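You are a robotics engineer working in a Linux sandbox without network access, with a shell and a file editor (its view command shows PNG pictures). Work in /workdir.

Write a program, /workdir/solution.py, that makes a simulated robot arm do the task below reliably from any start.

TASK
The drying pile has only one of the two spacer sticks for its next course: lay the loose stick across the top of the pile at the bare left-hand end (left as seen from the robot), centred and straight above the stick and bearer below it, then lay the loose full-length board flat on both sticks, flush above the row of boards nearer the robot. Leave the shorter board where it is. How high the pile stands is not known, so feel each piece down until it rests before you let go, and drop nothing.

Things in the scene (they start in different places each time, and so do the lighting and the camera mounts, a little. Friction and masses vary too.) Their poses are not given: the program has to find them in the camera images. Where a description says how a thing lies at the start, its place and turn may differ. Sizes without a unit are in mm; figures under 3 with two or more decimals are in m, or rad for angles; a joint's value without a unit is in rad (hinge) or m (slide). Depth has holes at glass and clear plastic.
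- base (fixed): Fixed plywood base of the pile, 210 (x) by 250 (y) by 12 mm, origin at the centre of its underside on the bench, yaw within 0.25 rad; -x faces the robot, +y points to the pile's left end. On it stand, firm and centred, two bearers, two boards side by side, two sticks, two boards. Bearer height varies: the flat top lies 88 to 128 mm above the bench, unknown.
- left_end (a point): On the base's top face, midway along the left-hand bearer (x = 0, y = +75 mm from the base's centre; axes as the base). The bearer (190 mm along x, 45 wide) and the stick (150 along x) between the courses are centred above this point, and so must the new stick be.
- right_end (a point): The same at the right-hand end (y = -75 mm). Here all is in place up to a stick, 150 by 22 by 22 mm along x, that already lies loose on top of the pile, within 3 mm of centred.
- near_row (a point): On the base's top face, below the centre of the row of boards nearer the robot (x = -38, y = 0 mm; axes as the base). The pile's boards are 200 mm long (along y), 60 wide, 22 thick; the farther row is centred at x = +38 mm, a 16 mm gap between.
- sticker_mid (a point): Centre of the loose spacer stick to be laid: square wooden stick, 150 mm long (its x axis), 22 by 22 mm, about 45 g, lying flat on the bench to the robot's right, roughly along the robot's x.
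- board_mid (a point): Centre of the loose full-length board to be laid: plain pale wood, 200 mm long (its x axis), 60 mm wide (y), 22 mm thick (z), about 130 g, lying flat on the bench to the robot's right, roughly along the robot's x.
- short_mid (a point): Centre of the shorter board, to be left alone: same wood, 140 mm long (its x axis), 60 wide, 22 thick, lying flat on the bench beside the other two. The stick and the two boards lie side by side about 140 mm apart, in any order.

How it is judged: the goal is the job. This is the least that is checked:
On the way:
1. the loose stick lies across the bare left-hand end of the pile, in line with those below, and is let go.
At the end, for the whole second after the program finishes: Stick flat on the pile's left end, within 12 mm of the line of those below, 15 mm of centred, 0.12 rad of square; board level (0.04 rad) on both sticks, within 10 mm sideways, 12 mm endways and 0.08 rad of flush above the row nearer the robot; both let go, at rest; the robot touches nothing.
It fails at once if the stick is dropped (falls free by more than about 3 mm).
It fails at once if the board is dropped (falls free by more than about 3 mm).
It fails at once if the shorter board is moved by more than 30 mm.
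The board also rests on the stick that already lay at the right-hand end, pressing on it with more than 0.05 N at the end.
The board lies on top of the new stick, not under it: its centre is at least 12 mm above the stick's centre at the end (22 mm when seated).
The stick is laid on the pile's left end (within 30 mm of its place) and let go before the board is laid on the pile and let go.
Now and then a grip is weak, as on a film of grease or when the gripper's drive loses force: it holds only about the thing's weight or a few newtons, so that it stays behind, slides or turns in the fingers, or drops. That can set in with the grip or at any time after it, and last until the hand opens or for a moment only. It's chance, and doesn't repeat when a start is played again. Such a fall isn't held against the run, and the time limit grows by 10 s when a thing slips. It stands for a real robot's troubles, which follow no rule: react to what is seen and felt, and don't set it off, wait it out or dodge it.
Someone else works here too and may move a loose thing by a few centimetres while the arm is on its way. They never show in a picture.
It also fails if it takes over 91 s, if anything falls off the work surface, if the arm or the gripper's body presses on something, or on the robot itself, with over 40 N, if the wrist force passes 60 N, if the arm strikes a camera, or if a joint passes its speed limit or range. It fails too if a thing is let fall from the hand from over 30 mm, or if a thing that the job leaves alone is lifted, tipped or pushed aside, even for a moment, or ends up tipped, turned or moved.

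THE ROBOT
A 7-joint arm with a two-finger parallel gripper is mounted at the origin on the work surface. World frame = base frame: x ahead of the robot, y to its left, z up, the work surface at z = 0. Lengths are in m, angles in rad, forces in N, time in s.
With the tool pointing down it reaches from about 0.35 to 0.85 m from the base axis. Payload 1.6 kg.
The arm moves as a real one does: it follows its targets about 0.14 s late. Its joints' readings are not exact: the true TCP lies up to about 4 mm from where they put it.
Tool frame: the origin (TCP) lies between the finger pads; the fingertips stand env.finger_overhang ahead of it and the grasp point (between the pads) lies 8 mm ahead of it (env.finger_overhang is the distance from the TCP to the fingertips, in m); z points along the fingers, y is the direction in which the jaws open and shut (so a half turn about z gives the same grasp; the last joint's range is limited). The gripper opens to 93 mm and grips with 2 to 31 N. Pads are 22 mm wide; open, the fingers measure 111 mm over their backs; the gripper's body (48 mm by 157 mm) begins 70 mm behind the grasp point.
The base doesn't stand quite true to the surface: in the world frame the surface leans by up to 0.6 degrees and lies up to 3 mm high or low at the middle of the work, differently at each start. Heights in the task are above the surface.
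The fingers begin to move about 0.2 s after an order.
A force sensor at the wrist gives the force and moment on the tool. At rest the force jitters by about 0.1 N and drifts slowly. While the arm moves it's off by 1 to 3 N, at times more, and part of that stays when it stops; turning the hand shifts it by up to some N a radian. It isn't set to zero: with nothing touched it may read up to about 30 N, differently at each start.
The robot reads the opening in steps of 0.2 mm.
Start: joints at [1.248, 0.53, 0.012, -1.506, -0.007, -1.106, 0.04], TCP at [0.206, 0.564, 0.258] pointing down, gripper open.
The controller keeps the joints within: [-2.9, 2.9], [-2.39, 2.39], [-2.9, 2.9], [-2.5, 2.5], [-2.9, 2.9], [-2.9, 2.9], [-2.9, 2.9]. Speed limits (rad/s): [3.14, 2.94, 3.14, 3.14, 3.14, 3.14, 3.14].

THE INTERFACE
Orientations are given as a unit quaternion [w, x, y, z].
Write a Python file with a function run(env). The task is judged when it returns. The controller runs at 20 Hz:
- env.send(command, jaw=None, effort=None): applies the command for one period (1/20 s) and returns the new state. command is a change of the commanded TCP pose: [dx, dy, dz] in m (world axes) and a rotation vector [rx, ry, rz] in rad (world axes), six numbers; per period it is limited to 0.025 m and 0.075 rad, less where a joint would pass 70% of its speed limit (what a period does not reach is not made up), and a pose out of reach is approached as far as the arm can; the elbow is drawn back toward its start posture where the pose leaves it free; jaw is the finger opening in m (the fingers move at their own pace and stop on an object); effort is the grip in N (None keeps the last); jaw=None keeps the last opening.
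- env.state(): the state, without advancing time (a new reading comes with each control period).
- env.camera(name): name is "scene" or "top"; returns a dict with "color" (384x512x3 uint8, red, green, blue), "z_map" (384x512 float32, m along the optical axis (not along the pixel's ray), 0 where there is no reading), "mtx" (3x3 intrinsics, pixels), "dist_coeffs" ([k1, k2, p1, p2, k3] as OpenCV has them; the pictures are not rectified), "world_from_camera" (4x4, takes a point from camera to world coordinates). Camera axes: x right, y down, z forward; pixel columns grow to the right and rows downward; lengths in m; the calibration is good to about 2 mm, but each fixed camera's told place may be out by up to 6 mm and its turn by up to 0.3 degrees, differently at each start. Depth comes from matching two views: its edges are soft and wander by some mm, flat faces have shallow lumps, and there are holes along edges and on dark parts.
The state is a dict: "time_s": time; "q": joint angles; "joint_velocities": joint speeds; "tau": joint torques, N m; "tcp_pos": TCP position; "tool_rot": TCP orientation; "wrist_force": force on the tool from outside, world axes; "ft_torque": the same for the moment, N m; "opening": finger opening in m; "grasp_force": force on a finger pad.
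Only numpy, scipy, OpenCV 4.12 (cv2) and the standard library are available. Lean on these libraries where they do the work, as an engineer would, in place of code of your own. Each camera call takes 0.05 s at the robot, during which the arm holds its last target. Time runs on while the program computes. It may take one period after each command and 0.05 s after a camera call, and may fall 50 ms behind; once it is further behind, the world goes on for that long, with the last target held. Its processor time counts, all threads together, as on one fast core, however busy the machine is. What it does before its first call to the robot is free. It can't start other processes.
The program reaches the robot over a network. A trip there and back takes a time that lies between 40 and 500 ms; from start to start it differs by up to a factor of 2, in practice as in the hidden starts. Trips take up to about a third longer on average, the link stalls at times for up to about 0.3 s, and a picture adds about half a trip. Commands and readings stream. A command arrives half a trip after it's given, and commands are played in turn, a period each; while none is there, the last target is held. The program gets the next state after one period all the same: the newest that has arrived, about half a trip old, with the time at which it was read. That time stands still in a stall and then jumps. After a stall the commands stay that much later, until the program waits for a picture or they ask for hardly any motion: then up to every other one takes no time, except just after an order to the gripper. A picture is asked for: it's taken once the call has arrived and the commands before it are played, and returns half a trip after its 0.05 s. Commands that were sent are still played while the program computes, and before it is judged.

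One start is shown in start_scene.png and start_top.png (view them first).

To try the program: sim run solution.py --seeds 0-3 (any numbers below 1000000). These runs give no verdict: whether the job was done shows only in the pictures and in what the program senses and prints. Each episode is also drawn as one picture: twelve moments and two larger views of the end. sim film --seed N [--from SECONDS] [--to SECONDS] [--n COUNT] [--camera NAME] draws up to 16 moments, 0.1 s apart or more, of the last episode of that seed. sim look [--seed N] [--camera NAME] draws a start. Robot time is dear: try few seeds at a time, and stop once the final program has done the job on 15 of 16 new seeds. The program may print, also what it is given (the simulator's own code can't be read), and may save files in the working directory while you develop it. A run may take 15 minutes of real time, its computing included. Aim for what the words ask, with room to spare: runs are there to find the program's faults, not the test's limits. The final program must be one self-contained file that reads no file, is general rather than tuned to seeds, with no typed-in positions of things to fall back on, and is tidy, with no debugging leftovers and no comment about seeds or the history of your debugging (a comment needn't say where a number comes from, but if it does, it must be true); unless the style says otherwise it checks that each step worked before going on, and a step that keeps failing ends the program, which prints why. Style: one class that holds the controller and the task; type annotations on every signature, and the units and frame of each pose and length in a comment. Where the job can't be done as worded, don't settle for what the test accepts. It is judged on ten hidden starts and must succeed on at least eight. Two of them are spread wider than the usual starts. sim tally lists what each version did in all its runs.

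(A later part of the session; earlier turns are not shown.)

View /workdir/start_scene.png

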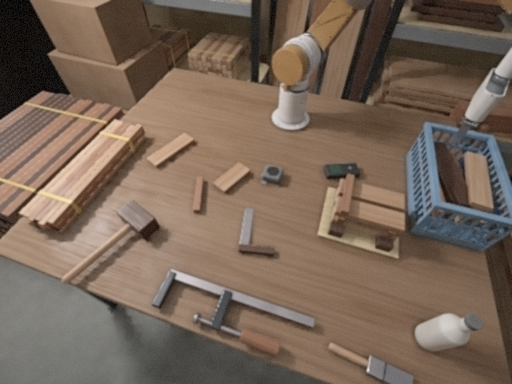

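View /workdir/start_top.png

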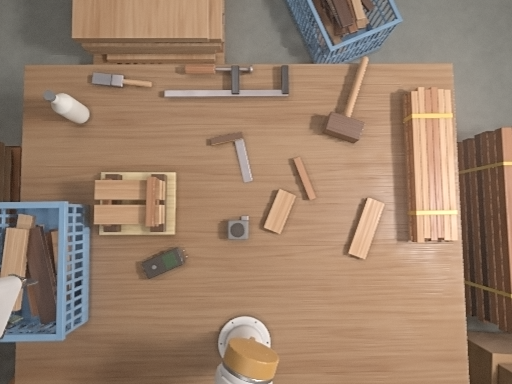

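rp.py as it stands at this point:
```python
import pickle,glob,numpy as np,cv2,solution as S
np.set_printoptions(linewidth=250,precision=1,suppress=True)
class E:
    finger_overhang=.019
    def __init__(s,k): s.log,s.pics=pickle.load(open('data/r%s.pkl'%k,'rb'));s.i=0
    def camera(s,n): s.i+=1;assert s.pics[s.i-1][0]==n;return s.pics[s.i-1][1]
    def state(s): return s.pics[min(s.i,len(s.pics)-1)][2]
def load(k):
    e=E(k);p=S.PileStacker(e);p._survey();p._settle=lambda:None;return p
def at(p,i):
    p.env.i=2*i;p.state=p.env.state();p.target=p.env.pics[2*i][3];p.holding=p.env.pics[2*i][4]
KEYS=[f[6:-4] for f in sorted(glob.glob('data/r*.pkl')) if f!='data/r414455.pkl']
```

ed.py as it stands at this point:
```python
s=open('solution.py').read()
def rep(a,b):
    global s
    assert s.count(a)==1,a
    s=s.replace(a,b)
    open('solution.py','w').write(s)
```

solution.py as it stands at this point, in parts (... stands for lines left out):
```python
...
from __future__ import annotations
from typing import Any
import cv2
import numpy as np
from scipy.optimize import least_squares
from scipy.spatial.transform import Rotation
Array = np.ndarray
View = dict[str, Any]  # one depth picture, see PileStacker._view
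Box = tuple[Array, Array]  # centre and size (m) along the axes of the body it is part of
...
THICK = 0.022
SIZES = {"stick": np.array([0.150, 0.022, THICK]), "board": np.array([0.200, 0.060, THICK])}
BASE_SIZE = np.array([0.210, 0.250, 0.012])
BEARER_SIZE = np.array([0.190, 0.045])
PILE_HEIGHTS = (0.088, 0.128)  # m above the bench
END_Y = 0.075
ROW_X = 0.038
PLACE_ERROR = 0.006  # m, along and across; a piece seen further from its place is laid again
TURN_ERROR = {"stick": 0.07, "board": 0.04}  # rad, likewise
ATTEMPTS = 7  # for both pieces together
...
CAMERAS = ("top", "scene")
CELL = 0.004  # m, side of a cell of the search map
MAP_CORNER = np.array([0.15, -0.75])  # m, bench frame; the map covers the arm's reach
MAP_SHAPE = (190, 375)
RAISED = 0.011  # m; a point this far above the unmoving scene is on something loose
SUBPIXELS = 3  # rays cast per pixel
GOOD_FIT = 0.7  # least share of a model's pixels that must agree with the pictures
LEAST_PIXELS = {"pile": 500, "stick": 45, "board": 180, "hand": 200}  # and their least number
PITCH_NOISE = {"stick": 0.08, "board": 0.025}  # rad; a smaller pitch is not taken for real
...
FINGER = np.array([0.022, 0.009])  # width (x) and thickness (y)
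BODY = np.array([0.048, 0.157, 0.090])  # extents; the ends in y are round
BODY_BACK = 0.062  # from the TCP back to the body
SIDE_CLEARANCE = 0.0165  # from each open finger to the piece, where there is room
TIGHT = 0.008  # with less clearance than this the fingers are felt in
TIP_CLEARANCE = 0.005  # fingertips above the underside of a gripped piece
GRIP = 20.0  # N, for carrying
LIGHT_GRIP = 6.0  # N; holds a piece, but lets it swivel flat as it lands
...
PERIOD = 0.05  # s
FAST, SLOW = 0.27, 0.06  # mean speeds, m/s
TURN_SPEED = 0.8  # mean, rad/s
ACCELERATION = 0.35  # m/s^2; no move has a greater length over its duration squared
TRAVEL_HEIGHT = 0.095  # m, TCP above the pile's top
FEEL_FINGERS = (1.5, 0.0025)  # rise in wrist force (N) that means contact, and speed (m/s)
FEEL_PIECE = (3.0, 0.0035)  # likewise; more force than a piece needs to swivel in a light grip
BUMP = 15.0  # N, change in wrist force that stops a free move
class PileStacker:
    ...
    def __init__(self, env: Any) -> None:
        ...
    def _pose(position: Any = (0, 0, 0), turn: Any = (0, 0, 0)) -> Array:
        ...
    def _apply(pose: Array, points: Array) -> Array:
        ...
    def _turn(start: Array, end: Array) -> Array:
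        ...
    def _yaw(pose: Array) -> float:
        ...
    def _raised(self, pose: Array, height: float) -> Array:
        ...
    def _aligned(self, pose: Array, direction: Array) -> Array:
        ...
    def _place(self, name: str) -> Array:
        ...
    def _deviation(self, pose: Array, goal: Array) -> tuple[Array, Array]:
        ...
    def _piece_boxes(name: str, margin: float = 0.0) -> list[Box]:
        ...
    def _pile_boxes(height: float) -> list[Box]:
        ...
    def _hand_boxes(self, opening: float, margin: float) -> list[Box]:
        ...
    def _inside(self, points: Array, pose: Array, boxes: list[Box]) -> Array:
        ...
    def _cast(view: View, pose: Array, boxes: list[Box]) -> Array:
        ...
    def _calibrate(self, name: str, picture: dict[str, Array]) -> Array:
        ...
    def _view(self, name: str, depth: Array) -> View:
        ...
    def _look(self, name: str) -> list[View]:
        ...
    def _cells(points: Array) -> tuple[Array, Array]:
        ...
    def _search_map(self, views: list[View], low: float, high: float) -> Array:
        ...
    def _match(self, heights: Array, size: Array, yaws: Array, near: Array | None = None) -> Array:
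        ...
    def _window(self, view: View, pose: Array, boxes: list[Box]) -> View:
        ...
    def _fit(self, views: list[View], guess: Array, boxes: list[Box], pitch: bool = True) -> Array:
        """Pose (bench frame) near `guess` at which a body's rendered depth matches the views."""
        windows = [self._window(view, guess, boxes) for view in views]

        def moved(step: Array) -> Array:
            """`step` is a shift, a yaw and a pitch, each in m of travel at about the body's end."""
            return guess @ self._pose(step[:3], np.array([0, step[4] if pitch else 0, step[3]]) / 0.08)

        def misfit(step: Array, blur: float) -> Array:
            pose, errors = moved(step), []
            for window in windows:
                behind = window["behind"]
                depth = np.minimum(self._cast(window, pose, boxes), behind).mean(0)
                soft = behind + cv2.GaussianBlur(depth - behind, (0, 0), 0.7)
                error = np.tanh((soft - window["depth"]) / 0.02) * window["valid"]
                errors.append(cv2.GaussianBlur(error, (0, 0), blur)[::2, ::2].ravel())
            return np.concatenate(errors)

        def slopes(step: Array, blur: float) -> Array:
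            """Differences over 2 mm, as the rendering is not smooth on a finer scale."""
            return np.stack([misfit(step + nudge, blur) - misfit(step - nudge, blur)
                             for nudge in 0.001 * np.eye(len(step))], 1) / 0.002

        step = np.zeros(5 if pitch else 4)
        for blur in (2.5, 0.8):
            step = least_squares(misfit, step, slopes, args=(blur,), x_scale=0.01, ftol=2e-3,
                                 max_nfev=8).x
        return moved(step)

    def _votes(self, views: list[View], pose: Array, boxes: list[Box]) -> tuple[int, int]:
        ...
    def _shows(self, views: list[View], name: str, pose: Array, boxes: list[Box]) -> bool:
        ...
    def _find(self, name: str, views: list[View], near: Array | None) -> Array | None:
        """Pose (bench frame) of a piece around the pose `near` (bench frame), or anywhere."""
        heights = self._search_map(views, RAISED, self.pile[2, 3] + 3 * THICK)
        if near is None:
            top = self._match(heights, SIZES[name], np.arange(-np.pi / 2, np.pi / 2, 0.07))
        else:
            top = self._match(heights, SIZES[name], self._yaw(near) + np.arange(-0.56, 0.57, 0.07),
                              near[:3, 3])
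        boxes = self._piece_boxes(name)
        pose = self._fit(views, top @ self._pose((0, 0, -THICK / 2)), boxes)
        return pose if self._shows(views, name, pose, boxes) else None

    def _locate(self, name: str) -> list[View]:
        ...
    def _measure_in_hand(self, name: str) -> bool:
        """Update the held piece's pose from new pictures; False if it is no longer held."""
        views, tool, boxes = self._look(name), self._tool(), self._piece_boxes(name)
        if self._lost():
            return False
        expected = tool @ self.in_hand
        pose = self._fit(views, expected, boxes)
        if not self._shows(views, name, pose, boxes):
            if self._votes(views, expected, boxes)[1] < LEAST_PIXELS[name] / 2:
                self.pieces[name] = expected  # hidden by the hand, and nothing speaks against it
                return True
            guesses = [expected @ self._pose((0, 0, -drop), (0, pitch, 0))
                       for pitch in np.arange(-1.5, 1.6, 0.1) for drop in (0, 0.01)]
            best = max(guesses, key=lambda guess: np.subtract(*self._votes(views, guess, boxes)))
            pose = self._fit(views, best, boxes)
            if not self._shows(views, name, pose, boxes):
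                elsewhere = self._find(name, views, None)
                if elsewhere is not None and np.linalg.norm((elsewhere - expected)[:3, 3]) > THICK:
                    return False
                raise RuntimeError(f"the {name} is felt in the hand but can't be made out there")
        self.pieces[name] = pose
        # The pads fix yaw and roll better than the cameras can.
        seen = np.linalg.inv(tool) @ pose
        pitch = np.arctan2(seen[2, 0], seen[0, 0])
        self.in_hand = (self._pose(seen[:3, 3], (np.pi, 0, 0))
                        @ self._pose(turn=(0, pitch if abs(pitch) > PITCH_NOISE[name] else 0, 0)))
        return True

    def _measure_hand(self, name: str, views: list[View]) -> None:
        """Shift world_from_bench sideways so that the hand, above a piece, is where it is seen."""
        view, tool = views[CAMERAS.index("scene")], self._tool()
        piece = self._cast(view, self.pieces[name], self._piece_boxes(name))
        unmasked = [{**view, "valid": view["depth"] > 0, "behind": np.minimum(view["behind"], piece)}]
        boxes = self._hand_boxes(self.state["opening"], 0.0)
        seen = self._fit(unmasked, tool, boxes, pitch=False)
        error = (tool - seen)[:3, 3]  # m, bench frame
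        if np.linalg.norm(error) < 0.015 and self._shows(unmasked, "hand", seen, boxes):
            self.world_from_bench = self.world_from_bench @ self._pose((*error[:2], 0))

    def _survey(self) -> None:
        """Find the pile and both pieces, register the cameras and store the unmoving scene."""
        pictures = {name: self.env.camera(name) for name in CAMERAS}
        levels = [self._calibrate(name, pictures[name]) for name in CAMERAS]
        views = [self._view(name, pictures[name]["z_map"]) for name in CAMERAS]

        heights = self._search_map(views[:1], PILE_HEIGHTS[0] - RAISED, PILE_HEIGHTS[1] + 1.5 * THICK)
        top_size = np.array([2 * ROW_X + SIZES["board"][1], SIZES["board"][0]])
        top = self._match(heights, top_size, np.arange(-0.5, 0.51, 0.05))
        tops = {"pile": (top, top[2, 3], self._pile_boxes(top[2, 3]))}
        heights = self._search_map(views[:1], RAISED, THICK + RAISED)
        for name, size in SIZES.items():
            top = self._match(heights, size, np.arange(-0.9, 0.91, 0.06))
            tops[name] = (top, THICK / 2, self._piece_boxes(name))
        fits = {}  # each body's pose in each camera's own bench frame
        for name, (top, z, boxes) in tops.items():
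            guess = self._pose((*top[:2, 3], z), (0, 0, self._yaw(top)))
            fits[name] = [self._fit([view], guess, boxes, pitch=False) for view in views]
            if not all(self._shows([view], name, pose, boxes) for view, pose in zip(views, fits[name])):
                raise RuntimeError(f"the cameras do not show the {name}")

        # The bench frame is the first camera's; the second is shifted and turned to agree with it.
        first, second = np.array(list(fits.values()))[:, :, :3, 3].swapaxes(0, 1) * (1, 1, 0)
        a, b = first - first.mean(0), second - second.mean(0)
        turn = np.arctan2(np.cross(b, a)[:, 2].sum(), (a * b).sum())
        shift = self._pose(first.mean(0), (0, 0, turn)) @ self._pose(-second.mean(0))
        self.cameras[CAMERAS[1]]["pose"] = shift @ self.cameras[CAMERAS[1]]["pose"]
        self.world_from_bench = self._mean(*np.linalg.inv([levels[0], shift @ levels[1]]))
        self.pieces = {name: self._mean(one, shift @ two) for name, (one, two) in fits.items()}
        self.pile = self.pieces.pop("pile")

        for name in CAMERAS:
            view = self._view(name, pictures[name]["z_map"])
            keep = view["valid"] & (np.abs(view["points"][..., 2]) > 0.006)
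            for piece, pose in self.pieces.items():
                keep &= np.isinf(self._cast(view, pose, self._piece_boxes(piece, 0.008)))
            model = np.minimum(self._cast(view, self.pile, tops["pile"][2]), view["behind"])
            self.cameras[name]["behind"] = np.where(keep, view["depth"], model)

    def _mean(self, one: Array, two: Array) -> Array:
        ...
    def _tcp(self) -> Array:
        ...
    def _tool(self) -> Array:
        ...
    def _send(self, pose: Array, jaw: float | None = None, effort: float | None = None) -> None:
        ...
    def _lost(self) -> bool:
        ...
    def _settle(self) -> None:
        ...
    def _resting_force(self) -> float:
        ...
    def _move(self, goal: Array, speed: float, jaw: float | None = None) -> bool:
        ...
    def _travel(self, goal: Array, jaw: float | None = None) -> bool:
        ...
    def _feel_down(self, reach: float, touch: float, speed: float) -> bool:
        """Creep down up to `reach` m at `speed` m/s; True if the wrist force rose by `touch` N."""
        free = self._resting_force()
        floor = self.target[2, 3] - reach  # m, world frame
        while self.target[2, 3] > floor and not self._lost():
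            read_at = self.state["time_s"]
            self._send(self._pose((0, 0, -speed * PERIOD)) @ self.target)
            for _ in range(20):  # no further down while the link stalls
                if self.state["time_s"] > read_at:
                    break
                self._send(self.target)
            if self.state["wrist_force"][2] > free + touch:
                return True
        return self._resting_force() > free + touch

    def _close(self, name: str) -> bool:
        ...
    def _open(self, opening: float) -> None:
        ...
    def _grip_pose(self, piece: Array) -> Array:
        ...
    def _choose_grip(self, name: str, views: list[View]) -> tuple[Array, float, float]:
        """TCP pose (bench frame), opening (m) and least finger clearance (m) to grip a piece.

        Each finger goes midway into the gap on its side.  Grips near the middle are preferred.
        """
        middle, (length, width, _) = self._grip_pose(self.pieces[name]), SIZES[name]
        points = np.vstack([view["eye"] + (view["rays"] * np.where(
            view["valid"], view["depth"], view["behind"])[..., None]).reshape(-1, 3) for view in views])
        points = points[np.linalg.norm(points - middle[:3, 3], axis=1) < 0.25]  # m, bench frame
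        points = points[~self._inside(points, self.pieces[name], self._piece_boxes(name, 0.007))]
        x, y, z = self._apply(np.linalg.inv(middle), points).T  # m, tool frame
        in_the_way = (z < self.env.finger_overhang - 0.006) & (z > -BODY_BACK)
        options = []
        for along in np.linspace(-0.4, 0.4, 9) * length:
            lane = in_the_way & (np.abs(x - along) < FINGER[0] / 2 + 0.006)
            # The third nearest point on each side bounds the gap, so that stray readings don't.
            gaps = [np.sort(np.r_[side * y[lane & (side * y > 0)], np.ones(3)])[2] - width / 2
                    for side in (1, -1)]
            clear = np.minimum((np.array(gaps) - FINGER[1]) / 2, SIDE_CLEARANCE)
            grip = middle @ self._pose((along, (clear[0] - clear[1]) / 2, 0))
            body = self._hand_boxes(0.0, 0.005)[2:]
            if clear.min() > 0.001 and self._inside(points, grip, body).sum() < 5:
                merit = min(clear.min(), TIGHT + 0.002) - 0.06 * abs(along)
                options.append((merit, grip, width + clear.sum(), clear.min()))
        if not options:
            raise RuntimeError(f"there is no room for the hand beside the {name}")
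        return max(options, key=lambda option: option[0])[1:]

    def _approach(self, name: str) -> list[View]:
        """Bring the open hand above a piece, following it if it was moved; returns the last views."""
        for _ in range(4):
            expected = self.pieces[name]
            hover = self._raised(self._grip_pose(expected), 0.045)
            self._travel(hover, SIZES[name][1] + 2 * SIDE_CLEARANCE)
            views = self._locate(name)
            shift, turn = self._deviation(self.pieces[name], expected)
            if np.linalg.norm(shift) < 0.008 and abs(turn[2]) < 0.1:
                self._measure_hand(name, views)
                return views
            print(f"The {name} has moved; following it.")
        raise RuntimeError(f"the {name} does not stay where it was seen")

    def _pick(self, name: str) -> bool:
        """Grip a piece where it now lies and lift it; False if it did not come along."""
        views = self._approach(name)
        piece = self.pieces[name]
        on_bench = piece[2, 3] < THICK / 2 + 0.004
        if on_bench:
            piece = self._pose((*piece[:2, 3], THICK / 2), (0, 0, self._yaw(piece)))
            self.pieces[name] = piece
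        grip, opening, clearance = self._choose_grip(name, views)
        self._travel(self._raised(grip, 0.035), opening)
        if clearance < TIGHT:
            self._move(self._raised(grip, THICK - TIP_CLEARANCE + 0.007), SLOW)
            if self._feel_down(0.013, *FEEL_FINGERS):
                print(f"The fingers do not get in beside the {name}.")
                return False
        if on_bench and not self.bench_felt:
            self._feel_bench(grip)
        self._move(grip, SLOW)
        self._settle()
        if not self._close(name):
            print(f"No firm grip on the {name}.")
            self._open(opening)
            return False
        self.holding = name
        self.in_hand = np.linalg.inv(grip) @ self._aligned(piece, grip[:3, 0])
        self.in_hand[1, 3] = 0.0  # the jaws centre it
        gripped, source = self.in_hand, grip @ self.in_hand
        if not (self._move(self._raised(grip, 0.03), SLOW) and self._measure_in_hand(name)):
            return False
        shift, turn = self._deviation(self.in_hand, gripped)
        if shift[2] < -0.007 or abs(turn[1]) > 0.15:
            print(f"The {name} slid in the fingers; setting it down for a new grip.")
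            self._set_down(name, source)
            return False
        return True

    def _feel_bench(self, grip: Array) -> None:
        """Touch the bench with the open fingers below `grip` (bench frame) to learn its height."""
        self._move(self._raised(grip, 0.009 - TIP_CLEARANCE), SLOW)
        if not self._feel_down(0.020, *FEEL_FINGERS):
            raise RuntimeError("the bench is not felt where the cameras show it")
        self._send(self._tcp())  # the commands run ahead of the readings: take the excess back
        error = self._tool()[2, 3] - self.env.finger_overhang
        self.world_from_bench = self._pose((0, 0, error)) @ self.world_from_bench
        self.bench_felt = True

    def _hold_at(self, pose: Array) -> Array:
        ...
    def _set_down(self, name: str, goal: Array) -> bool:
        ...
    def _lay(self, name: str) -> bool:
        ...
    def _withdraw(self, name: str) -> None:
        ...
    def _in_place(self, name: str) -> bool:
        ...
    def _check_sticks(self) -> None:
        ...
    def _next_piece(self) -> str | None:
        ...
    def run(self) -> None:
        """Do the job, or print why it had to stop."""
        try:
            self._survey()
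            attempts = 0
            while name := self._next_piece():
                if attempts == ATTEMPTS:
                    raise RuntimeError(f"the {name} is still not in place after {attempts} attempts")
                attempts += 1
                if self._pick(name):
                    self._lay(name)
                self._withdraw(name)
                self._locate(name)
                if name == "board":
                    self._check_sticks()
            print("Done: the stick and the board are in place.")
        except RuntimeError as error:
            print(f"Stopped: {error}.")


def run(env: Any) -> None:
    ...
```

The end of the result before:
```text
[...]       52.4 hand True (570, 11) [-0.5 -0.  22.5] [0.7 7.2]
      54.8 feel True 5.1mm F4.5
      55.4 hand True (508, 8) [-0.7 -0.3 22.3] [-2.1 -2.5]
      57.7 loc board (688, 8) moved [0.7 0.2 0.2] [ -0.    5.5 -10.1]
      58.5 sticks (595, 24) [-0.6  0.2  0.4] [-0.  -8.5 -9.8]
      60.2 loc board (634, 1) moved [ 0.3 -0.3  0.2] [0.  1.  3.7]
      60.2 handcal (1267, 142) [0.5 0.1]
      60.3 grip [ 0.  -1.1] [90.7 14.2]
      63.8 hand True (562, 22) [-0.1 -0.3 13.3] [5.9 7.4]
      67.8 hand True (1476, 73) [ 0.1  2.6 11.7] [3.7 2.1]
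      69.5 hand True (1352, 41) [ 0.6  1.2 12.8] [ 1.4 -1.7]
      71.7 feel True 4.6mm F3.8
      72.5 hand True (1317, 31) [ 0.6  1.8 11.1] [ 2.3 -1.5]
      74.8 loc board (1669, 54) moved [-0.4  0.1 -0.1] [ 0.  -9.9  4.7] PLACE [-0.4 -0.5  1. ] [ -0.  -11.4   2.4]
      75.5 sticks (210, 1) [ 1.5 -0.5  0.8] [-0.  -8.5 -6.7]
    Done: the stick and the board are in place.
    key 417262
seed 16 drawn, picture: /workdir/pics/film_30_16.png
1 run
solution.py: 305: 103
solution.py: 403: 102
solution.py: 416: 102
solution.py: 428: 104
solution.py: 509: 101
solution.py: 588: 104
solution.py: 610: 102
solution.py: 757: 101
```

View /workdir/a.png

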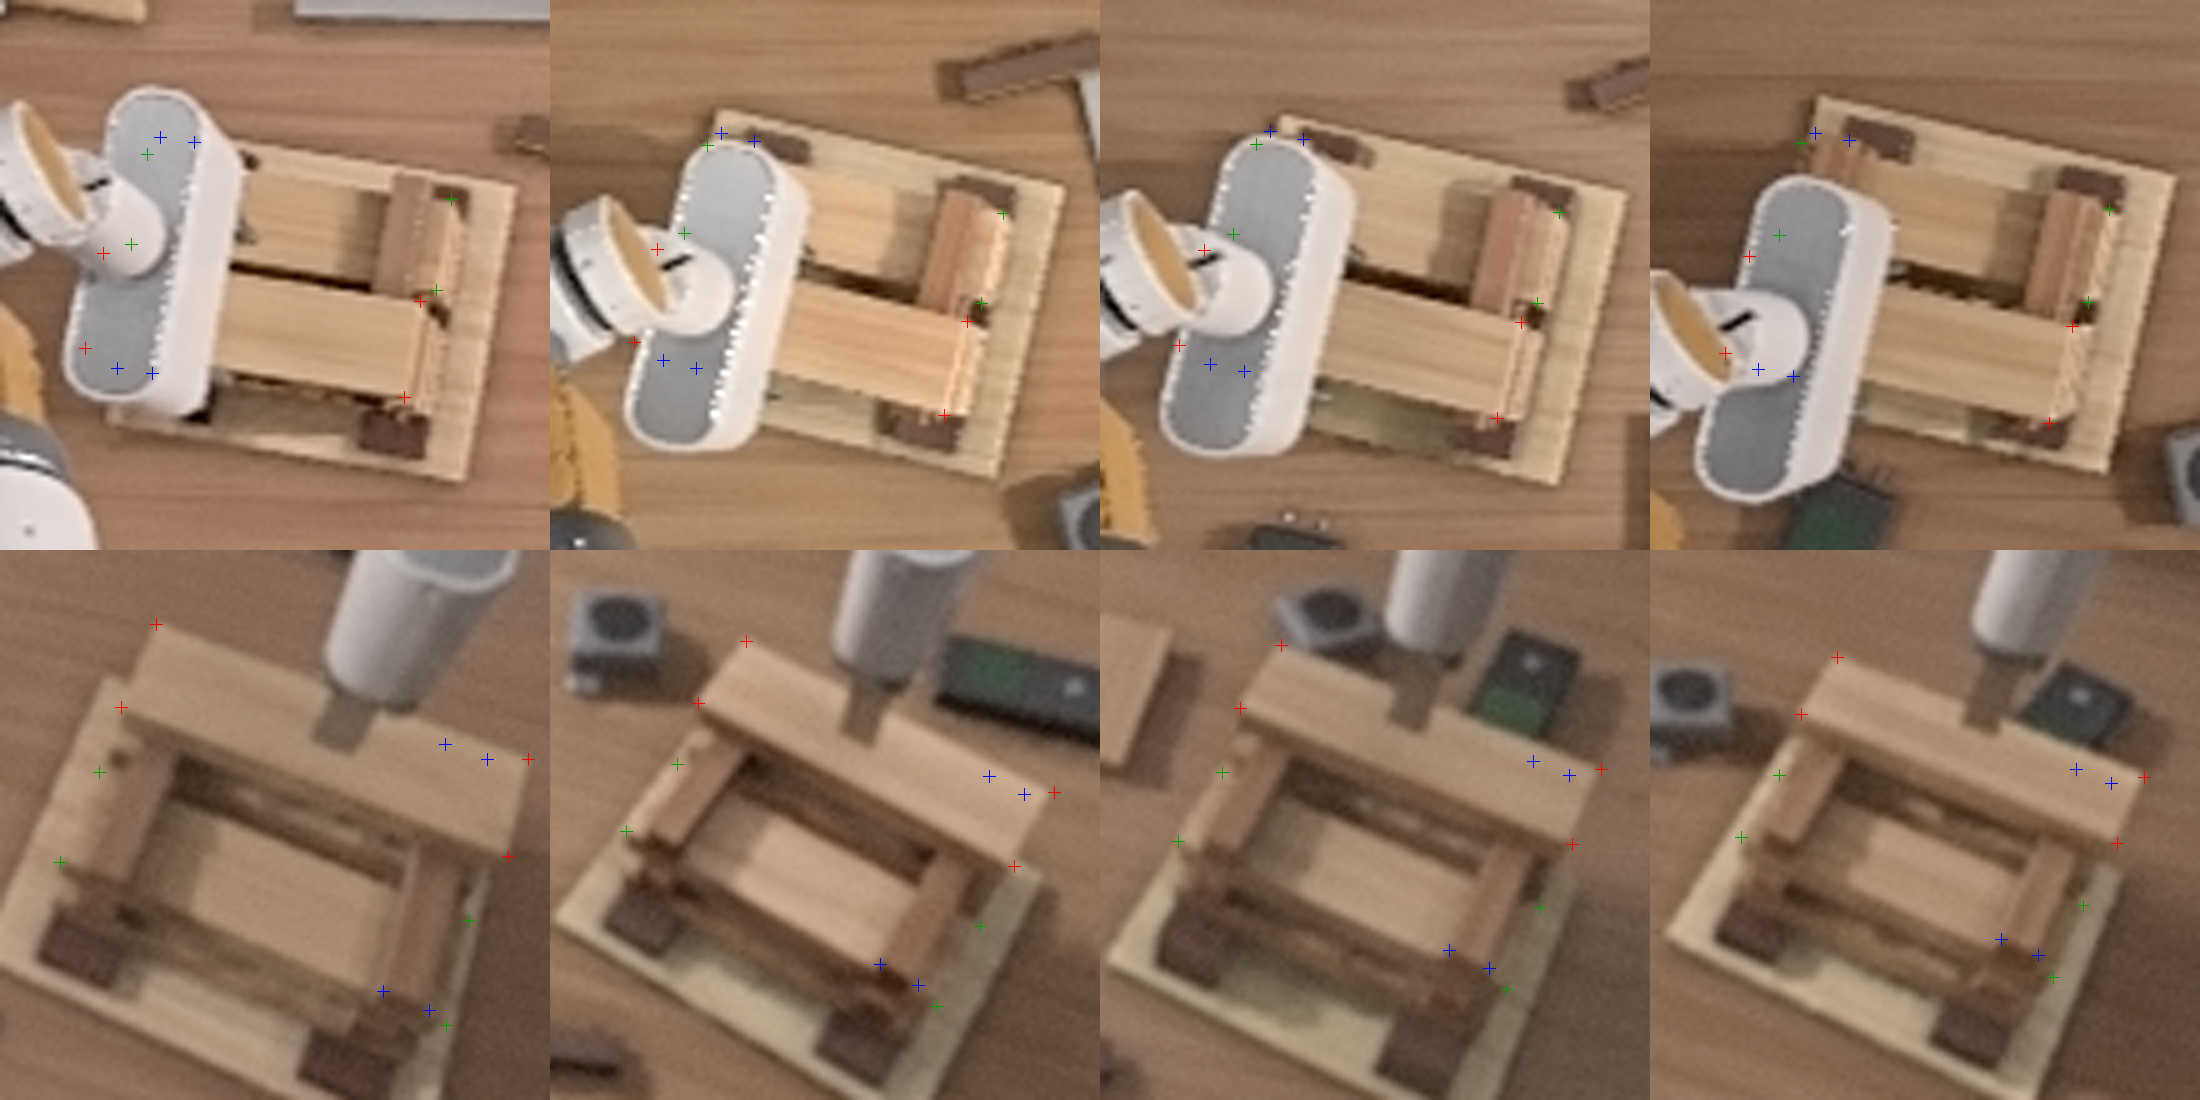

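```bash
cd /workdir; cat > rep3.py <<'E'
from rp import *
R=[]
for k in KEYS:
    try: p=load(k)
    except Exception: continue
    P=p.env.pics;n=0;r=[]
    for i in range(1,len(P)//2):
        at(p,i)
        if p.holding=='stick' and not p._lost() and n<3:
            if not n: p.in_hand=p._pose((0,0,.013),(np.pi,0,0))
            p._measure_in_hand('stick');h=np.linalg.inv(p._tool())@p.pieces['stick'];r+=[*h[:3,3],h[2,0]];n+=1
    if n==3:R.append(r)
print(np.mean(R,0)*1e3,np.std(R,0)*1e3,np.abs(R).max(0)*1e3,sep='\n')
E
rm data/r417262.pkl; OMP_NUM_THREADS=1 python3 rep3.py
python3 - <<'E'
from ed import *
import ed
def span(a,b,new):
    i=ed.s.index(a);j=ed.s.index(b,i);rep(ed.s[i:j],new)
span('    def _fit(','        def misfit','''    def _fit(self, views: list[View], guess: Array, boxes: list[Box], turns: str) -> Array:
        """Pose (bench frame) near `guess` at which a body's rendered depth matches the views.

        The body may shift, and turn about those of its own axes that `turns` names.
        """
        windows = [self._window(view, guess, boxes) for view in views]

        def moved(step: Array) -> Array:
            """`step` is a shift and the turns, all in m of travel at about the body's end."""
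            turn = Rotation.from_euler(turns, [step[3:] / 0.08]).as_rotvec()[0]
            return guess @ self._pose(step[:3], turn)

''')
rep("np.zeros(5 if pitch else 4)","np.zeros(3 + len(turns))")
ed.s=ed.s.replace("pitch=False",'"Z"')
rep("self._pose((0, 0, -THICK / 2)), boxes)",'self._pose((0, 0, -THICK / 2)), boxes, "ZY")')
rep("self._fit(views, expected, boxes)",'self._fit(views, expected, boxes, "Y")  # the pads fix its yaw and roll')
rep("self._fit(views, best, boxes)",'self._fit(views, best, boxes, "Y")')
rep("        # The pads fix yaw and roll better than the cameras can.\n","")
rep("0.009 - TIP_CLEARANCE","0.011 - TIP_CLEARANCE");rep("_feel_down(0.020","_feel_down(0.022")
rep("TIP_CLEARANCE + 0.007), SLOW","TIP_CLEARANCE + 0.009), SLOW");rep("_feel_down(0.013","_feel_down(0.015")
rep('''        unmasked = [{**view, "valid": view["depth"] > 0, "behind": np.minimum(view["behind"], piece)}]
''','''        behind = np.minimum(view["behind"], piece)
        unmasked = [{**view, "valid": view["depth"] > 0, "behind": behind}]
''')
rep('''        heights = self._search_map(views[:1], PILE_HEIGHTS[0] - RAISED, PILE_HEIGHTS[1] + 1.5 * THICK)
''','''        low, high = PILE_HEIGHTS
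        heights = self._search_map(views[:1], low - RAISED, high + THICK + RAISED)
''')
rep('''            if not all(self._shows([view], name, pose, boxes) for view, pose in zip(views, fits[name])):
                raise RuntimeError(f"the cameras do not show the {name}")
''','''            for camera, view, pose in zip(CAMERAS, views, fits[name]):
                if not self._shows([view], name, pose, boxes):
                    raise RuntimeError(f"the {camera} camera does not show the {name}")
''')
rep("Creep down up to `reach` m at `speed` m/s; True if the wrist force rose by `touch` N.","Creep down up to `reach` m at `speed` m/s; True if the force rose by `touch` N.")
rep('''        points = np.vstack([view["eye"] + (view["rays"] * np.where(
            view["valid"], view["depth"], view["behind"])[..., None]).reshape(-1, 3) for view in views])
        points = points[np.linalg.norm(points - middle[:3, 3], axis=1) < 0.25]  # m, bench frame
''','''        clouds = []  # m, bench frame; the stored scene fills in what the robot hides
        for view in views:
            depth = np.where(view["valid"], view["depth"], view["behind"])
            clouds.append(view["eye"] + (view["rays"] * depth[..., None]).reshape(-1, 3))
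        points = np.vstack(clouds)
        points = points[np.linalg.norm(points - middle[:3, 3], axis=1) < 0.25]
''')
rep("Bring the open hand above a piece, following it if it was moved; returns the last views.","Bring the open hand above a piece, following it if it moved; returns the last views.")
rep('is still not in place after {attempts} attempts','is not in place after {attempts} attempts')
E
OMP_NUM_THREADS=1 python3 rep3.py; awk 'length>100{print FNR": "length}' solution.py; sed -n '1,90p;325,800p' solution.py
```

```text
[  0.5  -1.9  16.4  -3.    0.3  -2.9  15.2  -3.    0.3  -2.9  15.7 -16.5]
[ 1.4  2.2  3.3 51.1  1.8  1.9  1.3 22.4  1.7  1.8  1.8 18.4]
[  3.4   5.6  23.7 118.6   2.9   6.7  17.5  51.2   2.9   6.2  19.1  59.2]
[ 0.5 -2.4 16.   1.5  0.3 -2.4 14.3 22.3  0.3 -2.6 15.   4.1]
[ 1.4  2.5  3.2 45.8  1.7  1.8  1.3 28.7  1.7  1.8  1.9 20.6]
[  3.5   5.9  21.1 107.5   3.    5.8  16.1  81.8   2.3   5.8  18.1  44.4]
515: 101
"""Lay a spacer stick and then a board on a drying pile.

Pile and pieces are found by fitting box models to the two depth cameras.  Each piece is looked at
again just before it is gripped, measured in the hand above its place, felt down until it rests,
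let go, and checked.  A piece that slipped or lies badly is picked up again.

Lengths are in m, angles in rad, forces in N, times in s.  A pose is a 4x4 matrix.  Frames:
  world  the robot's base frame, in which it reports and takes its motions;
  bench  close to world, but with z = 0 on the bench top; both cameras are registered to it;
  pile   origin at the middle of the pile's flat top, axes as its base;
  piece  origin at the centre of a stick or board, x along it, z up;
  tool   origin at the TCP, z along the fingers, y the way the jaws open.
"""
from __future__ import annotations

from typing import Any

import cv2
import numpy as np
from scipy.optimize import least_squares
from scipy.spatial.transform import Rotation

Array = np.ndarray
View = dict[str, Any]  # one depth picture, see PileStacker._view
Box = tuple[Array, Array]  # centre and size (m) along the axes of the body it is part of

# The job: sizes in m along each thing's own axes, places in m in the pile frame.
THICK = 0.022
SIZES = {"stick": np.array([0.150, 0.022, THICK]), "board": np.array([0.200, 0.060, THICK])}
BASE_SIZE = np.array([0.210, 0.250, 0.012])
BEARER_SIZE = np.array([0.190, 0.045])
PILE_HEIGHTS = (0.088, 0.128)  # m above the bench
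END_Y = 0.075
ROW_X = 0.038
PLACE_ERROR = 0.006  # m, along and across; a piece seen further from its place is laid again
TURN_ERROR = {"stick": 0.07, "board": 0.04}  # rad, likewise
ATTEMPTS = 7  # for both pieces together

# Vision.
CAMERAS = ("top", "scene")
CELL = 0.004  # m, side of a cell of the search map
MAP_CORNER = np.array([0.15, -0.75])  # m, bench frame; the map covers the arm's reach
MAP_SHAPE = (190, 375)
RAISED = 0.011  # m; a point this far above the unmoving scene is on something loose
SUBPIXELS = 3  # rays cast per pixel
GOOD_FIT = 0.7  # least share of a model's pixels that must agree with the pictures
LEAST_PIXELS = {"pile": 500, "stick": 45, "board": 180, "hand": 200}  # and their least number
PITCH_NOISE = {"stick": 0.08, "board": 0.025}  # rad; a smaller pitch is not taken for real

# The hand: lengths in m, tool frame.
FINGER = np.array([0.022, 0.009])  # width (x) and thickness (y)
BODY = np.array([0.048, 0.157, 0.090])  # extents; the ends in y are round
BODY_BACK = 0.062  # from the TCP back to the body
SIDE_CLEARANCE = 0.0165  # from each open finger to the piece, where there is room
TIGHT = 0.008  # with less clearance than this the fingers are felt in
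TIP_CLEARANCE = 0.005  # fingertips above the underside of a gripped piece
GRIP = 20.0  # N, for carrying
LIGHT_GRIP = 6.0  # N; holds a piece, but lets it swivel flat as it lands

# Motion.
PERIOD = 0.05  # s
FAST, SLOW = 0.27, 0.06  # mean speeds, m/s
TURN_SPEED = 0.8  # mean, rad/s
ACCELERATION = 0.35  # m/s^2; no move has a greater length over its duration squared
TRAVEL_HEIGHT = 0.095  # m, TCP above the pile's top
FEEL_FINGERS = (1.5, 0.0025)  # rise in wrist force (N) that means contact, and speed (m/s)
FEEL_PIECE = (3.0, 0.0035)  # likewise; more force than a piece needs to swivel in a light grip
BUMP = 15.0  # N, change in wrist force that stops a free move


class PileStacker:
    """Finds the pile and the pieces, and moves the arm to lay the stick and the board."""

    def __init__(self, env: Any) -> None:
        self.env = env
        self.state = env.state()
        self.cameras: dict[str, dict[str, Array]] = {}  # see _calibrate
        self.world_from_bench = np.eye(4)
        self.bench_felt = False  # whether world_from_bench has its height from a touch
        self.pile = np.eye(4)  # pose, bench frame
        self.pieces: dict[str, Array] = {}  # poses as last seen, bench frame
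        self.target = self._tcp()  # commanded TCP pose, world frame
        self.start = self._tcp()  # TCP pose with the arm out of the cameras' way, world frame
        self.holding: str | None = None
        self.in_hand = np.eye(4)  # pose of the held piece, tool frame

    # ------------------------------------------------------------------ geometry

    @staticmethod
    def _pose(position: Any = (0, 0, 0), turn: Any = (0, 0, 0)) -> Array:

        step = np.zeros(3 + len(turns))
        for blur in (2.5, 0.8):
            step = least_squares(misfit, step, slopes, args=(blur,), x_scale=0.01, ftol=2e-3,
                                 max_nfev=8).x
        return moved(step)

    def _votes(self, views: list[View], pose: Array, boxes: list[Box]) -> tuple[int, int]:
        """Pixels for and against a body at `pose` (bench frame) in front of the background."""
        agree = shown = 0
        for view in views:
            window = self._window(view, pose, boxes)
            depth = self._cast(window, pose, boxes).max(0)
            in_front = depth < window["behind"] - RAISED
            inner = cv2.erode(in_front.astype(np.uint8), np.ones((2, 2))) > 0
            beyond = (window["depth"] - depth)[inner & window["valid"]]
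            agree += int(np.sum(np.abs(beyond) < 0.008))
            shown += int(np.sum(beyond > -0.03))
        return agree, shown - agree

    def _shows(self, views: list[View], name: str, pose: Array, boxes: list[Box]) -> bool:
        """Whether the views bear out that the named body is at `pose` (bench frame)."""
        agree, against = self._votes(views, pose, boxes)
        return agree >= max(LEAST_PIXELS[name], GOOD_FIT * (agree + against))

    def _find(self, name: str, views: list[View], near: Array | None) -> Array | None:
        """Pose (bench frame) of a piece around the pose `near` (bench frame), or anywhere."""
        heights = self._search_map(views, RAISED, self.pile[2, 3] + 3 * THICK)
        if near is None:
            top = self._match(heights, SIZES[name], np.arange(-np.pi / 2, np.pi / 2, 0.07))
        else:
            top = self._match(heights, SIZES[name], self._yaw(near) + np.arange(-0.56, 0.57, 0.07),
                              near[:3, 3])
        boxes = self._piece_boxes(name)
        pose = self._fit(views, top @ self._pose((0, 0, -THICK / 2)), boxes, "ZY")
        return pose if self._shows(views, name, pose, boxes) else None

    def _locate(self, name: str) -> list[View]:
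        """Update the pose of a piece that is not in the hand; returns the views that show it."""
        for out_of_the_way in (False, True):
            if out_of_the_way:
                self._travel(np.linalg.inv(self.world_from_bench) @ self.start)
            views = self._look(name)
            for near in (self.pieces[name], None):
                pose = self._find(name, views, near)
                if pose is not None:
                    self.pieces[name] = pose
                    return views
        raise RuntimeError(f"the {name} is not to be seen lying on its face anywhere in reach")

    def _measure_in_hand(self, name: str) -> bool:
        """Update the held piece's pose from new pictures; False if it is no longer held."""
        views, tool, boxes = self._look(name), self._tool(), self._piece_boxes(name)
        if self._lost():
            return False
        expected = tool @ self.in_hand
        pose = self._fit(views, expected, boxes, "Y")  # the pads fix its yaw and roll
        if not self._shows(views, name, pose, boxes):
            if self._votes(views, expected, boxes)[1] < LEAST_PIXELS[name] / 2:
                self.pieces[name] = expected  # hidden by the hand, and nothing speaks against it
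                return True
            guesses = [expected @ self._pose((0, 0, -drop), (0, pitch, 0))
                       for pitch in np.arange(-1.5, 1.6, 0.1) for drop in (0, 0.01)]
            best = max(guesses, key=lambda guess: np.subtract(*self._votes(views, guess, boxes)))
            pose = self._fit(views, best, boxes, "Y")
            if not self._shows(views, name, pose, boxes):
                elsewhere = self._find(name, views, None)
                if elsewhere is not None and np.linalg.norm((elsewhere - expected)[:3, 3]) > THICK:
                    return False
                raise RuntimeError(f"the {name} is felt in the hand but can't be made out there")
        self.pieces[name] = pose
        seen = np.linalg.inv(tool) @ pose
        pitch = np.arctan2(seen[2, 0], seen[0, 0])
        self.in_hand = (self._pose(seen[:3, 3], (np.pi, 0, 0))
                        @ self._pose(turn=(0, pitch if abs(pitch) > PITCH_NOISE[name] else 0, 0)))
        return True

    def _measure_hand(self, name: str, views: list[View]) -> None:
        """Shift world_from_bench sideways so that the hand, above a piece, is where it is seen."""
        view, tool = views[CAMERAS.index("scene")], self._tool()
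        piece = self._cast(view, self.pieces[name], self._piece_boxes(name))
        behind = np.minimum(view["behind"], piece)
        unmasked = [{**view, "valid": view["depth"] > 0, "behind": behind}]
        boxes = self._hand_boxes(self.state["opening"], 0.0)
        seen = self._fit(unmasked, tool, boxes, "Z")
        error = (tool - seen)[:3, 3]  # m, bench frame
        if np.linalg.norm(error) < 0.015 and self._shows(unmasked, "hand", seen, boxes):
            self.world_from_bench = self.world_from_bench @ self._pose((*error[:2], 0))

    def _survey(self) -> None:
        """Find the pile and both pieces, register the cameras and store the unmoving scene."""
        pictures = {name: self.env.camera(name) for name in CAMERAS}
        levels = [self._calibrate(name, pictures[name]) for name in CAMERAS]
        views = [self._view(name, pictures[name]["z_map"]) for name in CAMERAS]

        low, high = PILE_HEIGHTS
        heights = self._search_map(views[:1], low - RAISED, high + THICK + RAISED)
        top_size = np.array([2 * ROW_X + SIZES["board"][1], SIZES["board"][0]])
        top = self._match(heights, top_size, np.arange(-0.5, 0.51, 0.05))
        tops = {"pile": (top, top[2, 3], self._pile_boxes(top[2, 3]))}
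        heights = self._search_map(views[:1], RAISED, THICK + RAISED)
        for name, size in SIZES.items():
            top = self._match(heights, size, np.arange(-0.9, 0.91, 0.06))
            tops[name] = (top, THICK / 2, self._piece_boxes(name))
        fits = {}  # each body's pose in each camera's own bench frame
        for name, (top, z, boxes) in tops.items():
            guess = self._pose((*top[:2, 3], z), (0, 0, self._yaw(top)))
            fits[name] = [self._fit([view], guess, boxes, "Z") for view in views]
            for camera, view, pose in zip(CAMERAS, views, fits[name]):
                if not self._shows([view], name, pose, boxes):
                    raise RuntimeError(f"the {camera} camera does not show the {name}")

        # The bench frame is the first camera's; the second is shifted and turned to agree with it.
        first, second = np.array(list(fits.values()))[:, :, :3, 3].swapaxes(0, 1) * (1, 1, 0)
        a, b = first - first.mean(0), second - second.mean(0)
        turn = np.arctan2(np.cross(b, a)[:, 2].sum(), (a * b).sum())
        shift = self._pose(first.mean(0), (0, 0, turn)) @ self._pose(-second.mean(0))
        self.cameras[CAMERAS[1]]["pose"] = shift @ self.cameras[CAMERAS[1]]["pose"]
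        self.world_from_bench = self._mean(*np.linalg.inv([levels[0], shift @ levels[1]]))
        self.pieces = {name: self._mean(one, shift @ two) for name, (one, two) in fits.items()}
        self.pile = self.pieces.pop("pile")

        for name in CAMERAS:
            view = self._view(name, pictures[name]["z_map"])
            keep = view["valid"] & (np.abs(view["points"][..., 2]) > 0.006)
            for piece, pose in self.pieces.items():
                keep &= np.isinf(self._cast(view, pose, self._piece_boxes(piece, 0.008)))
            model = np.minimum(self._cast(view, self.pile, tops["pile"][2]), view["behind"])
            self.cameras[name]["behind"] = np.where(keep, view["depth"], model)

    def _mean(self, one: Array, two: Array) -> Array:
        """The pose halfway between two poses, in the frame both are given in."""
        turn = Rotation.from_matrix([one[:3, :3], two[:3, :3]]).mean().as_rotvec()
        return self._pose((one[:3, 3] + two[:3, 3]) / 2, turn)

    # ------------------------------------------------------------------ motion

    def _tcp(self) -> Array:
        """Measured TCP pose, world frame."""
        turn = Rotation.from_quat(np.roll(self.state["tool_rot"], -1)).as_rotvec()
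        return self._pose(self.state["tcp_pos"], turn)

    def _tool(self) -> Array:
        """Commanded TCP pose, bench frame."""
        return np.linalg.inv(self.world_from_bench) @ self.target

    def _send(self, pose: Array, jaw: float | None = None, effort: float | None = None) -> None:
        """Command a TCP pose (world frame), a finger opening (m) and a grip (N) for one period."""
        step = np.r_[pose[:3, 3] - self.target[:3, 3], self._turn(self.target, pose)]
        self.state = self.env.send(step, jaw=jaw, effort=effort)
        self.target = pose

    def _lost(self) -> bool:
        """Whether the fingers have closed past the piece they should hold."""
        return self.holding is not None and self.state["opening"] < SIZES[self.holding][1] - 0.005

    def _settle(self) -> None:
        """Wait until the TCP stands still at its target."""
        still = 0
        for _ in range(60):
            before = self.state
            self._send(self.target)
            if self.state["time_s"] == before["time_s"]:
                continue
            there = (np.linalg.norm(self.state["tcp_pos"] - self.target[:3, 3]) < 0.003
                     and np.linalg.norm(self._turn(self._tcp(), self.target)) < 0.02)
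            calm = np.linalg.norm(self.state["tcp_pos"] - before["tcp_pos"]) < 0.0004
            still = still + 1 if there and calm else 0
            if still == 3:
                return
        raise RuntimeError("the arm does not reach its target")

    def _resting_force(self) -> float:
        """Upward wrist force (N, world frame) with the arm still, sensor offset included."""
        self._settle()
        readings = []
        for _ in range(4):
            self._send(self.target)
            readings.append(self.state["wrist_force"][2])
        return float(np.mean(readings))

    def _move(self, goal: Array, speed: float, jaw: float | None = None) -> bool:
        """Move the TCP smoothly to `goal` (bench frame), round the robot's base, at `speed` m/s.

        Returns False if it stopped early because the held piece was lost.
        """
        start, goal = self.target, self.world_from_bench @ goal
        first, last = (np.array([np.hypot(x, y), np.arctan2(y, x), z])  # radius, bearing, height
                       for x, y, z in (start[:3, 3], goal[:3, 3]))
        swing = last[1] - first[1]
        twist = self._turn(start, self._pose(turn=(0, 0, -swing)) @ goal)  # left for the wrist to do
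        length = np.linalg.norm((last - first) * (1, max(first[0], last[0]), 1))
        angle = max(np.linalg.norm(twist), np.linalg.norm(twist + (0, 0, swing)))
        duration = max(length / speed, angle / TURN_SPEED, np.sqrt(length / ACCELERATION), 0.2)
        force = self.state["wrist_force"]
        for phase in np.linspace(0, np.pi, int(duration / PERIOD) + 2)[1:]:
            share = (1 - np.cos(phase)) / 2
            radius, bearing, z = first + share * (last - first)
            pose = self._pose(turn=(0, 0, share * swing)) @ self._pose(turn=share * twist) @ start
            pose[:3, 3] = radius * np.cos(bearing), radius * np.sin(bearing), z
            self._send(pose, jaw)
            if self._lost():
                return False
            change = self.state["wrist_force"] - force
            if max(np.hypot(*change[:2]), change[2]) > BUMP:
                self._send(self._tcp())
                raise RuntimeError("the hand ran into something")
        return True

    def _travel(self, goal: Array, jaw: float | None = None) -> bool:
        """Go up, across above the pile, and down to `goal` (bench frame); returns as _move does."""
        here = self._tool()
        if np.linalg.norm(goal[:2, 3] - here[:2, 3]) > 0.08:
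            height = max(self.pile[2, 3] + TRAVEL_HEIGHT, here[2, 3], goal[2, 3])
            for pose, opening in ((here, None), (goal, jaw)):
                if not self._move(self._raised(pose, height - pose[2, 3]), FAST, opening):
                    return False
        return self._move(goal, FAST, jaw)

    def _feel_down(self, reach: float, touch: float, speed: float) -> bool:
        """Creep down up to `reach` m at `speed` m/s; True if the force rose by `touch` N."""
        free = self._resting_force()
        floor = self.target[2, 3] - reach  # m, world frame
        while self.target[2, 3] > floor and not self._lost():
            read_at = self.state["time_s"]
            self._send(self._pose((0, 0, -speed * PERIOD)) @ self.target)
            for _ in range(20):  # no further down while the link stalls
                if self.state["time_s"] > read_at:
                    break
                self._send(self.target)
            if self.state["wrist_force"][2] > free + touch:
                return True
        return self._resting_force() > free + touch

    def _close(self, name: str) -> bool:
        """Close the fingers; True if they hold something as wide as the piece, firmly."""
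        firm = 0
        for _ in range(30):
            self._send(self.target, jaw=0.0, effort=GRIP)
            fits = abs(self.state["opening"] - SIZES[name][1]) < 0.003
            firm = firm + 1 if fits and self.state["grasp_force"] > GRIP / 2 else 0
            if firm == 4:
                return True
        return False

    def _open(self, opening: float) -> None:
        """Open the fingers to `opening` m and wait for them."""
        self.holding = None
        for _ in range(50):
            self._send(self.target, jaw=opening)
            if self.state["opening"] > opening - 0.003:
                return
        raise RuntimeError("the fingers do not open")

    # ------------------------------------------------------------------ the task

    def _grip_pose(self, piece: Array) -> Array:
        """TCP pose that grips a piece at its middle (both bench frame)."""
        piece = self._aligned(piece, np.array([*piece[:2, 3], 0]))
        height = self.env.finger_overhang + TIP_CLEARANCE - THICK / 2
        return piece @ self._pose((0, 0, height), (np.pi, 0, 0))

    def _choose_grip(self, name: str, views: list[View]) -> tuple[Array, float, float]:
        """TCP pose (bench frame), opening (m) and least finger clearance (m) to grip a piece.

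        Each finger goes midway into the gap on its side.  Grips near the middle are preferred.
        """
        middle, (length, width, _) = self._grip_pose(self.pieces[name]), SIZES[name]
        clouds = []  # m, bench frame; the stored scene fills in what the robot hides
        for view in views:
            depth = np.where(view["valid"], view["depth"], view["behind"])
            clouds.append(view["eye"] + (view["rays"] * depth[..., None]).reshape(-1, 3))
        points = np.vstack(clouds)
        points = points[np.linalg.norm(points - middle[:3, 3], axis=1) < 0.25]
        points = points[~self._inside(points, self.pieces[name], self._piece_boxes(name, 0.007))]
        x, y, z = self._apply(np.linalg.inv(middle), points).T  # m, tool frame
        in_the_way = (z < self.env.finger_overhang - 0.006) & (z > -BODY_BACK)
        options = []
        for along in np.linspace(-0.4, 0.4, 9) * length:
            lane = in_the_way & (np.abs(x - along) < FINGER[0] / 2 + 0.006)
            # The third nearest point on each side bounds the gap, so that stray readings don't.
            gaps = [np.sort(np.r_[side * y[lane & (side * y > 0)], np.ones(3)])[2] - width / 2
                    for side in (1, -1)]
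            clear = np.minimum((np.array(gaps) - FINGER[1]) / 2, SIDE_CLEARANCE)
            grip = middle @ self._pose((along, (clear[0] - clear[1]) / 2, 0))
            body = self._hand_boxes(0.0, 0.005)[2:]
            if clear.min() > 0.001 and self._inside(points, grip, body).sum() < 5:
                merit = min(clear.min(), TIGHT + 0.002) - 0.06 * abs(along)
                options.append((merit, grip, width + clear.sum(), clear.min()))
        if not options:
            raise RuntimeError(f"there is no room for the hand beside the {name}")
        return max(options, key=lambda option: option[0])[1:]

    def _approach(self, name: str) -> list[View]:
        """Bring the open hand above a piece, following it if it moved; returns the last views."""
        for _ in range(4):
            expected = self.pieces[name]
            hover = self._raised(self._grip_pose(expected), 0.045)
            self._travel(hover, SIZES[name][1] + 2 * SIDE_CLEARANCE)
            views = self._locate(name)
            shift, turn = self._deviation(self.pieces[name], expected)
            if np.linalg.norm(shift) < 0.008 and abs(turn[2]) < 0.1:
                self._measure_hand(name, views)
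                return views
            print(f"The {name} has moved; following it.")
        raise RuntimeError(f"the {name} does not stay where it was seen")

    def _pick(self, name: str) -> bool:
        """Grip a piece where it now lies and lift it; False if it did not come along."""
        views = self._approach(name)
        piece = self.pieces[name]
        on_bench = piece[2, 3] < THICK / 2 + 0.004
        if on_bench:
            piece = self._pose((*piece[:2, 3], THICK / 2), (0, 0, self._yaw(piece)))
            self.pieces[name] = piece
        grip, opening, clearance = self._choose_grip(name, views)
        self._travel(self._raised(grip, 0.035), opening)
        if clearance < TIGHT:
            self._move(self._raised(grip, THICK - TIP_CLEARANCE + 0.009), SLOW)
            if self._feel_down(0.015, *FEEL_FINGERS):
                print(f"The fingers do not get in beside the {name}.")
                return False
        if on_bench and not self.bench_felt:
            self._feel_bench(grip)
        self._move(grip, SLOW)
        self._settle()
        if not self._close(name):
            print(f"No firm grip on the {name}.")
            self._open(opening)
            return False
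        self.holding = name
        self.in_hand = np.linalg.inv(grip) @ self._aligned(piece, grip[:3, 0])
        self.in_hand[1, 3] = 0.0  # the jaws centre it
        gripped, source = self.in_hand, grip @ self.in_hand
        if not (self._move(self._raised(grip, 0.03), SLOW) and self._measure_in_hand(name)):
            return False
        shift, turn = self._deviation(self.in_hand, gripped)
        if shift[2] < -0.007 or abs(turn[1]) > 0.15:
            print(f"The {name} slid in the fingers; setting it down for a new grip.")
            self._set_down(name, source)
            return False
        return True

    def _feel_bench(self, grip: Array) -> None:
        """Touch the bench with the open fingers below `grip` (bench frame) to learn its height."""
        self._move(self._raised(grip, 0.011 - TIP_CLEARANCE), SLOW)
        if not self._feel_down(0.022, *FEEL_FINGERS):
            raise RuntimeError("the bench is not felt where the cameras show it")
        self._send(self._tcp())  # the commands run ahead of the readings: take the excess back
        error = self._tool()[2, 3] - self.env.finger_overhang
        self.world_from_bench = self._pose((0, 0, error)) @ self.world_from_bench
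        self.bench_felt = True

    def _hold_at(self, pose: Array) -> Array:
        """TCP pose that brings the held piece to `pose` (both bench frame)."""
        tool = pose @ np.linalg.inv(self.in_hand)
        if tool[2, 2] > -np.cos(0.8):
            raise RuntimeError(f"the {self.holding} has turned too far in the fingers to be laid")
        return tool

    def _set_down(self, name: str, goal: Array) -> bool:
        """Feel the held piece down to `goal` (bench frame) and let go; False if it was lost."""
        gap = 0.012  # m under the piece for the last look
        for _ in range(4):
            before = self.in_hand
            if not (self._move(self._hold_at(self._raised(goal, gap)), SLOW)
                    and self._measure_in_hand(name)):
                return False
            shift, turn = self._deviation(self.in_hand, before)
            if np.linalg.norm(shift) > 0.006 or abs(turn[1]) > 0.1:
                continue
            self._send(self.target, effort=LIGHT_GRIP)
            if not self._move(self._hold_at(self._raised(goal, 0.004)), SLOW):
                return False
            felt = self._feel_down(0.010, *FEEL_PIECE)
            if not self._measure_in_hand(name):
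                return False
            shift, turn = self._deviation(self.pieces[name], goal)
            # A weak grip lets the piece ride up in the fingers without a force to speak of.
            rests = shift[2] < (0.004 if felt else 0.0015)
            if rests and abs(turn[1]) < PITCH_NOISE[name]:
                self._open(SIZES[name][1] + 0.018)
                return True
            print(f"The {name} does not rest flat yet; lifting it to try again.")
            self._send(self.target, effort=GRIP)
        raise RuntimeError(f"the {name} does not come to rest flat")

    def _lay(self, name: str) -> bool:
        """Carry the held piece to its place and set it down; False if it was lost."""
        goal = self._place(name)
        above = self._raised(goal, self.pile[2, 3] + TRAVEL_HEIGHT - THICK / 2 - goal[2, 3])
        return (self._travel(self._hold_at(above)) and self._measure_in_hand(name)
                and self._set_down(name, goal))

    def _withdraw(self, name: str) -> None:
        """Lift the empty hand clear, to where the cameras can see under it."""
        if self.holding:
            print(f"The {name} slipped out of the fingers.")
            self.holding = None
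            self.pieces[name] = self._tool() @ self.in_hand
        here = self._tool()
        self._move(self._raised(here, min(0.07, self.start[2, 3] - here[2, 3])), FAST)

    def _in_place(self, name: str) -> bool:
        """Whether a piece, as last seen, lies flat where it belongs."""
        shift, turn = self._deviation(self.pieces[name], self._place(name))
        return bool(np.abs(shift).max() < PLACE_ERROR and abs(turn[2]) < TURN_ERROR[name]
                    and abs(turn[1]) < PITCH_NOISE[name])

    def _check_sticks(self) -> None:
        """Update the laid stick's pose, and make sure that the other still lies on the pile."""
        views, boxes = self._look("stick"), self._piece_boxes("stick")
        # The other stick is part of the background, which is pushed back to let it stand out.
        deeper = [{**view, "behind": view["behind"] + THICK} for view in views]
        agree, against = self._votes(deeper, self.pile @ self._pose((0, -END_Y, THICK / 2)), boxes)
        if against > agree + LEAST_PIXELS["stick"]:
            raise RuntimeError("the stick at the right-hand end is no longer in its place")
        pose = self._fit(views, self.pieces["stick"], boxes, "Z")
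        if self._shows(views, "stick", pose, boxes):
            self.pieces["stick"] = pose
        else:
            self._locate("stick")

    def _next_piece(self) -> str | None:
        """The piece to lay next, or None when both are in place."""
        covered = self.pieces["board"][2, 3] > self.pile[2, 3] + THICK
        if not self._in_place("stick") and not covered:
            return "stick"
        if not self._in_place("board"):
            return "board"
        if not self._in_place("stick"):
            raise RuntimeError("the stick has shifted under the board")
        return None

    def run(self) -> None:
        """Do the job, or print why it had to stop."""
        try:
            self._survey()
            attempts = 0
            while name := self._next_piece():
                if attempts == ATTEMPTS:
                    raise RuntimeError(f"the {name} is not in place after {attempts} attempts")
                attempts += 1
                if self._pick(name):
                    self._lay(name)
                self._withdraw(name)
                self._locate(name)
                if name == "board":
                    self._check_sticks()
            print("Done: the stick and the board are in place.")
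        except RuntimeError as error:
            print(f"Stopped: {error}.")


def run(env: Any) -> None:
    """Entry point."""
    PileStacker(env).run()
```

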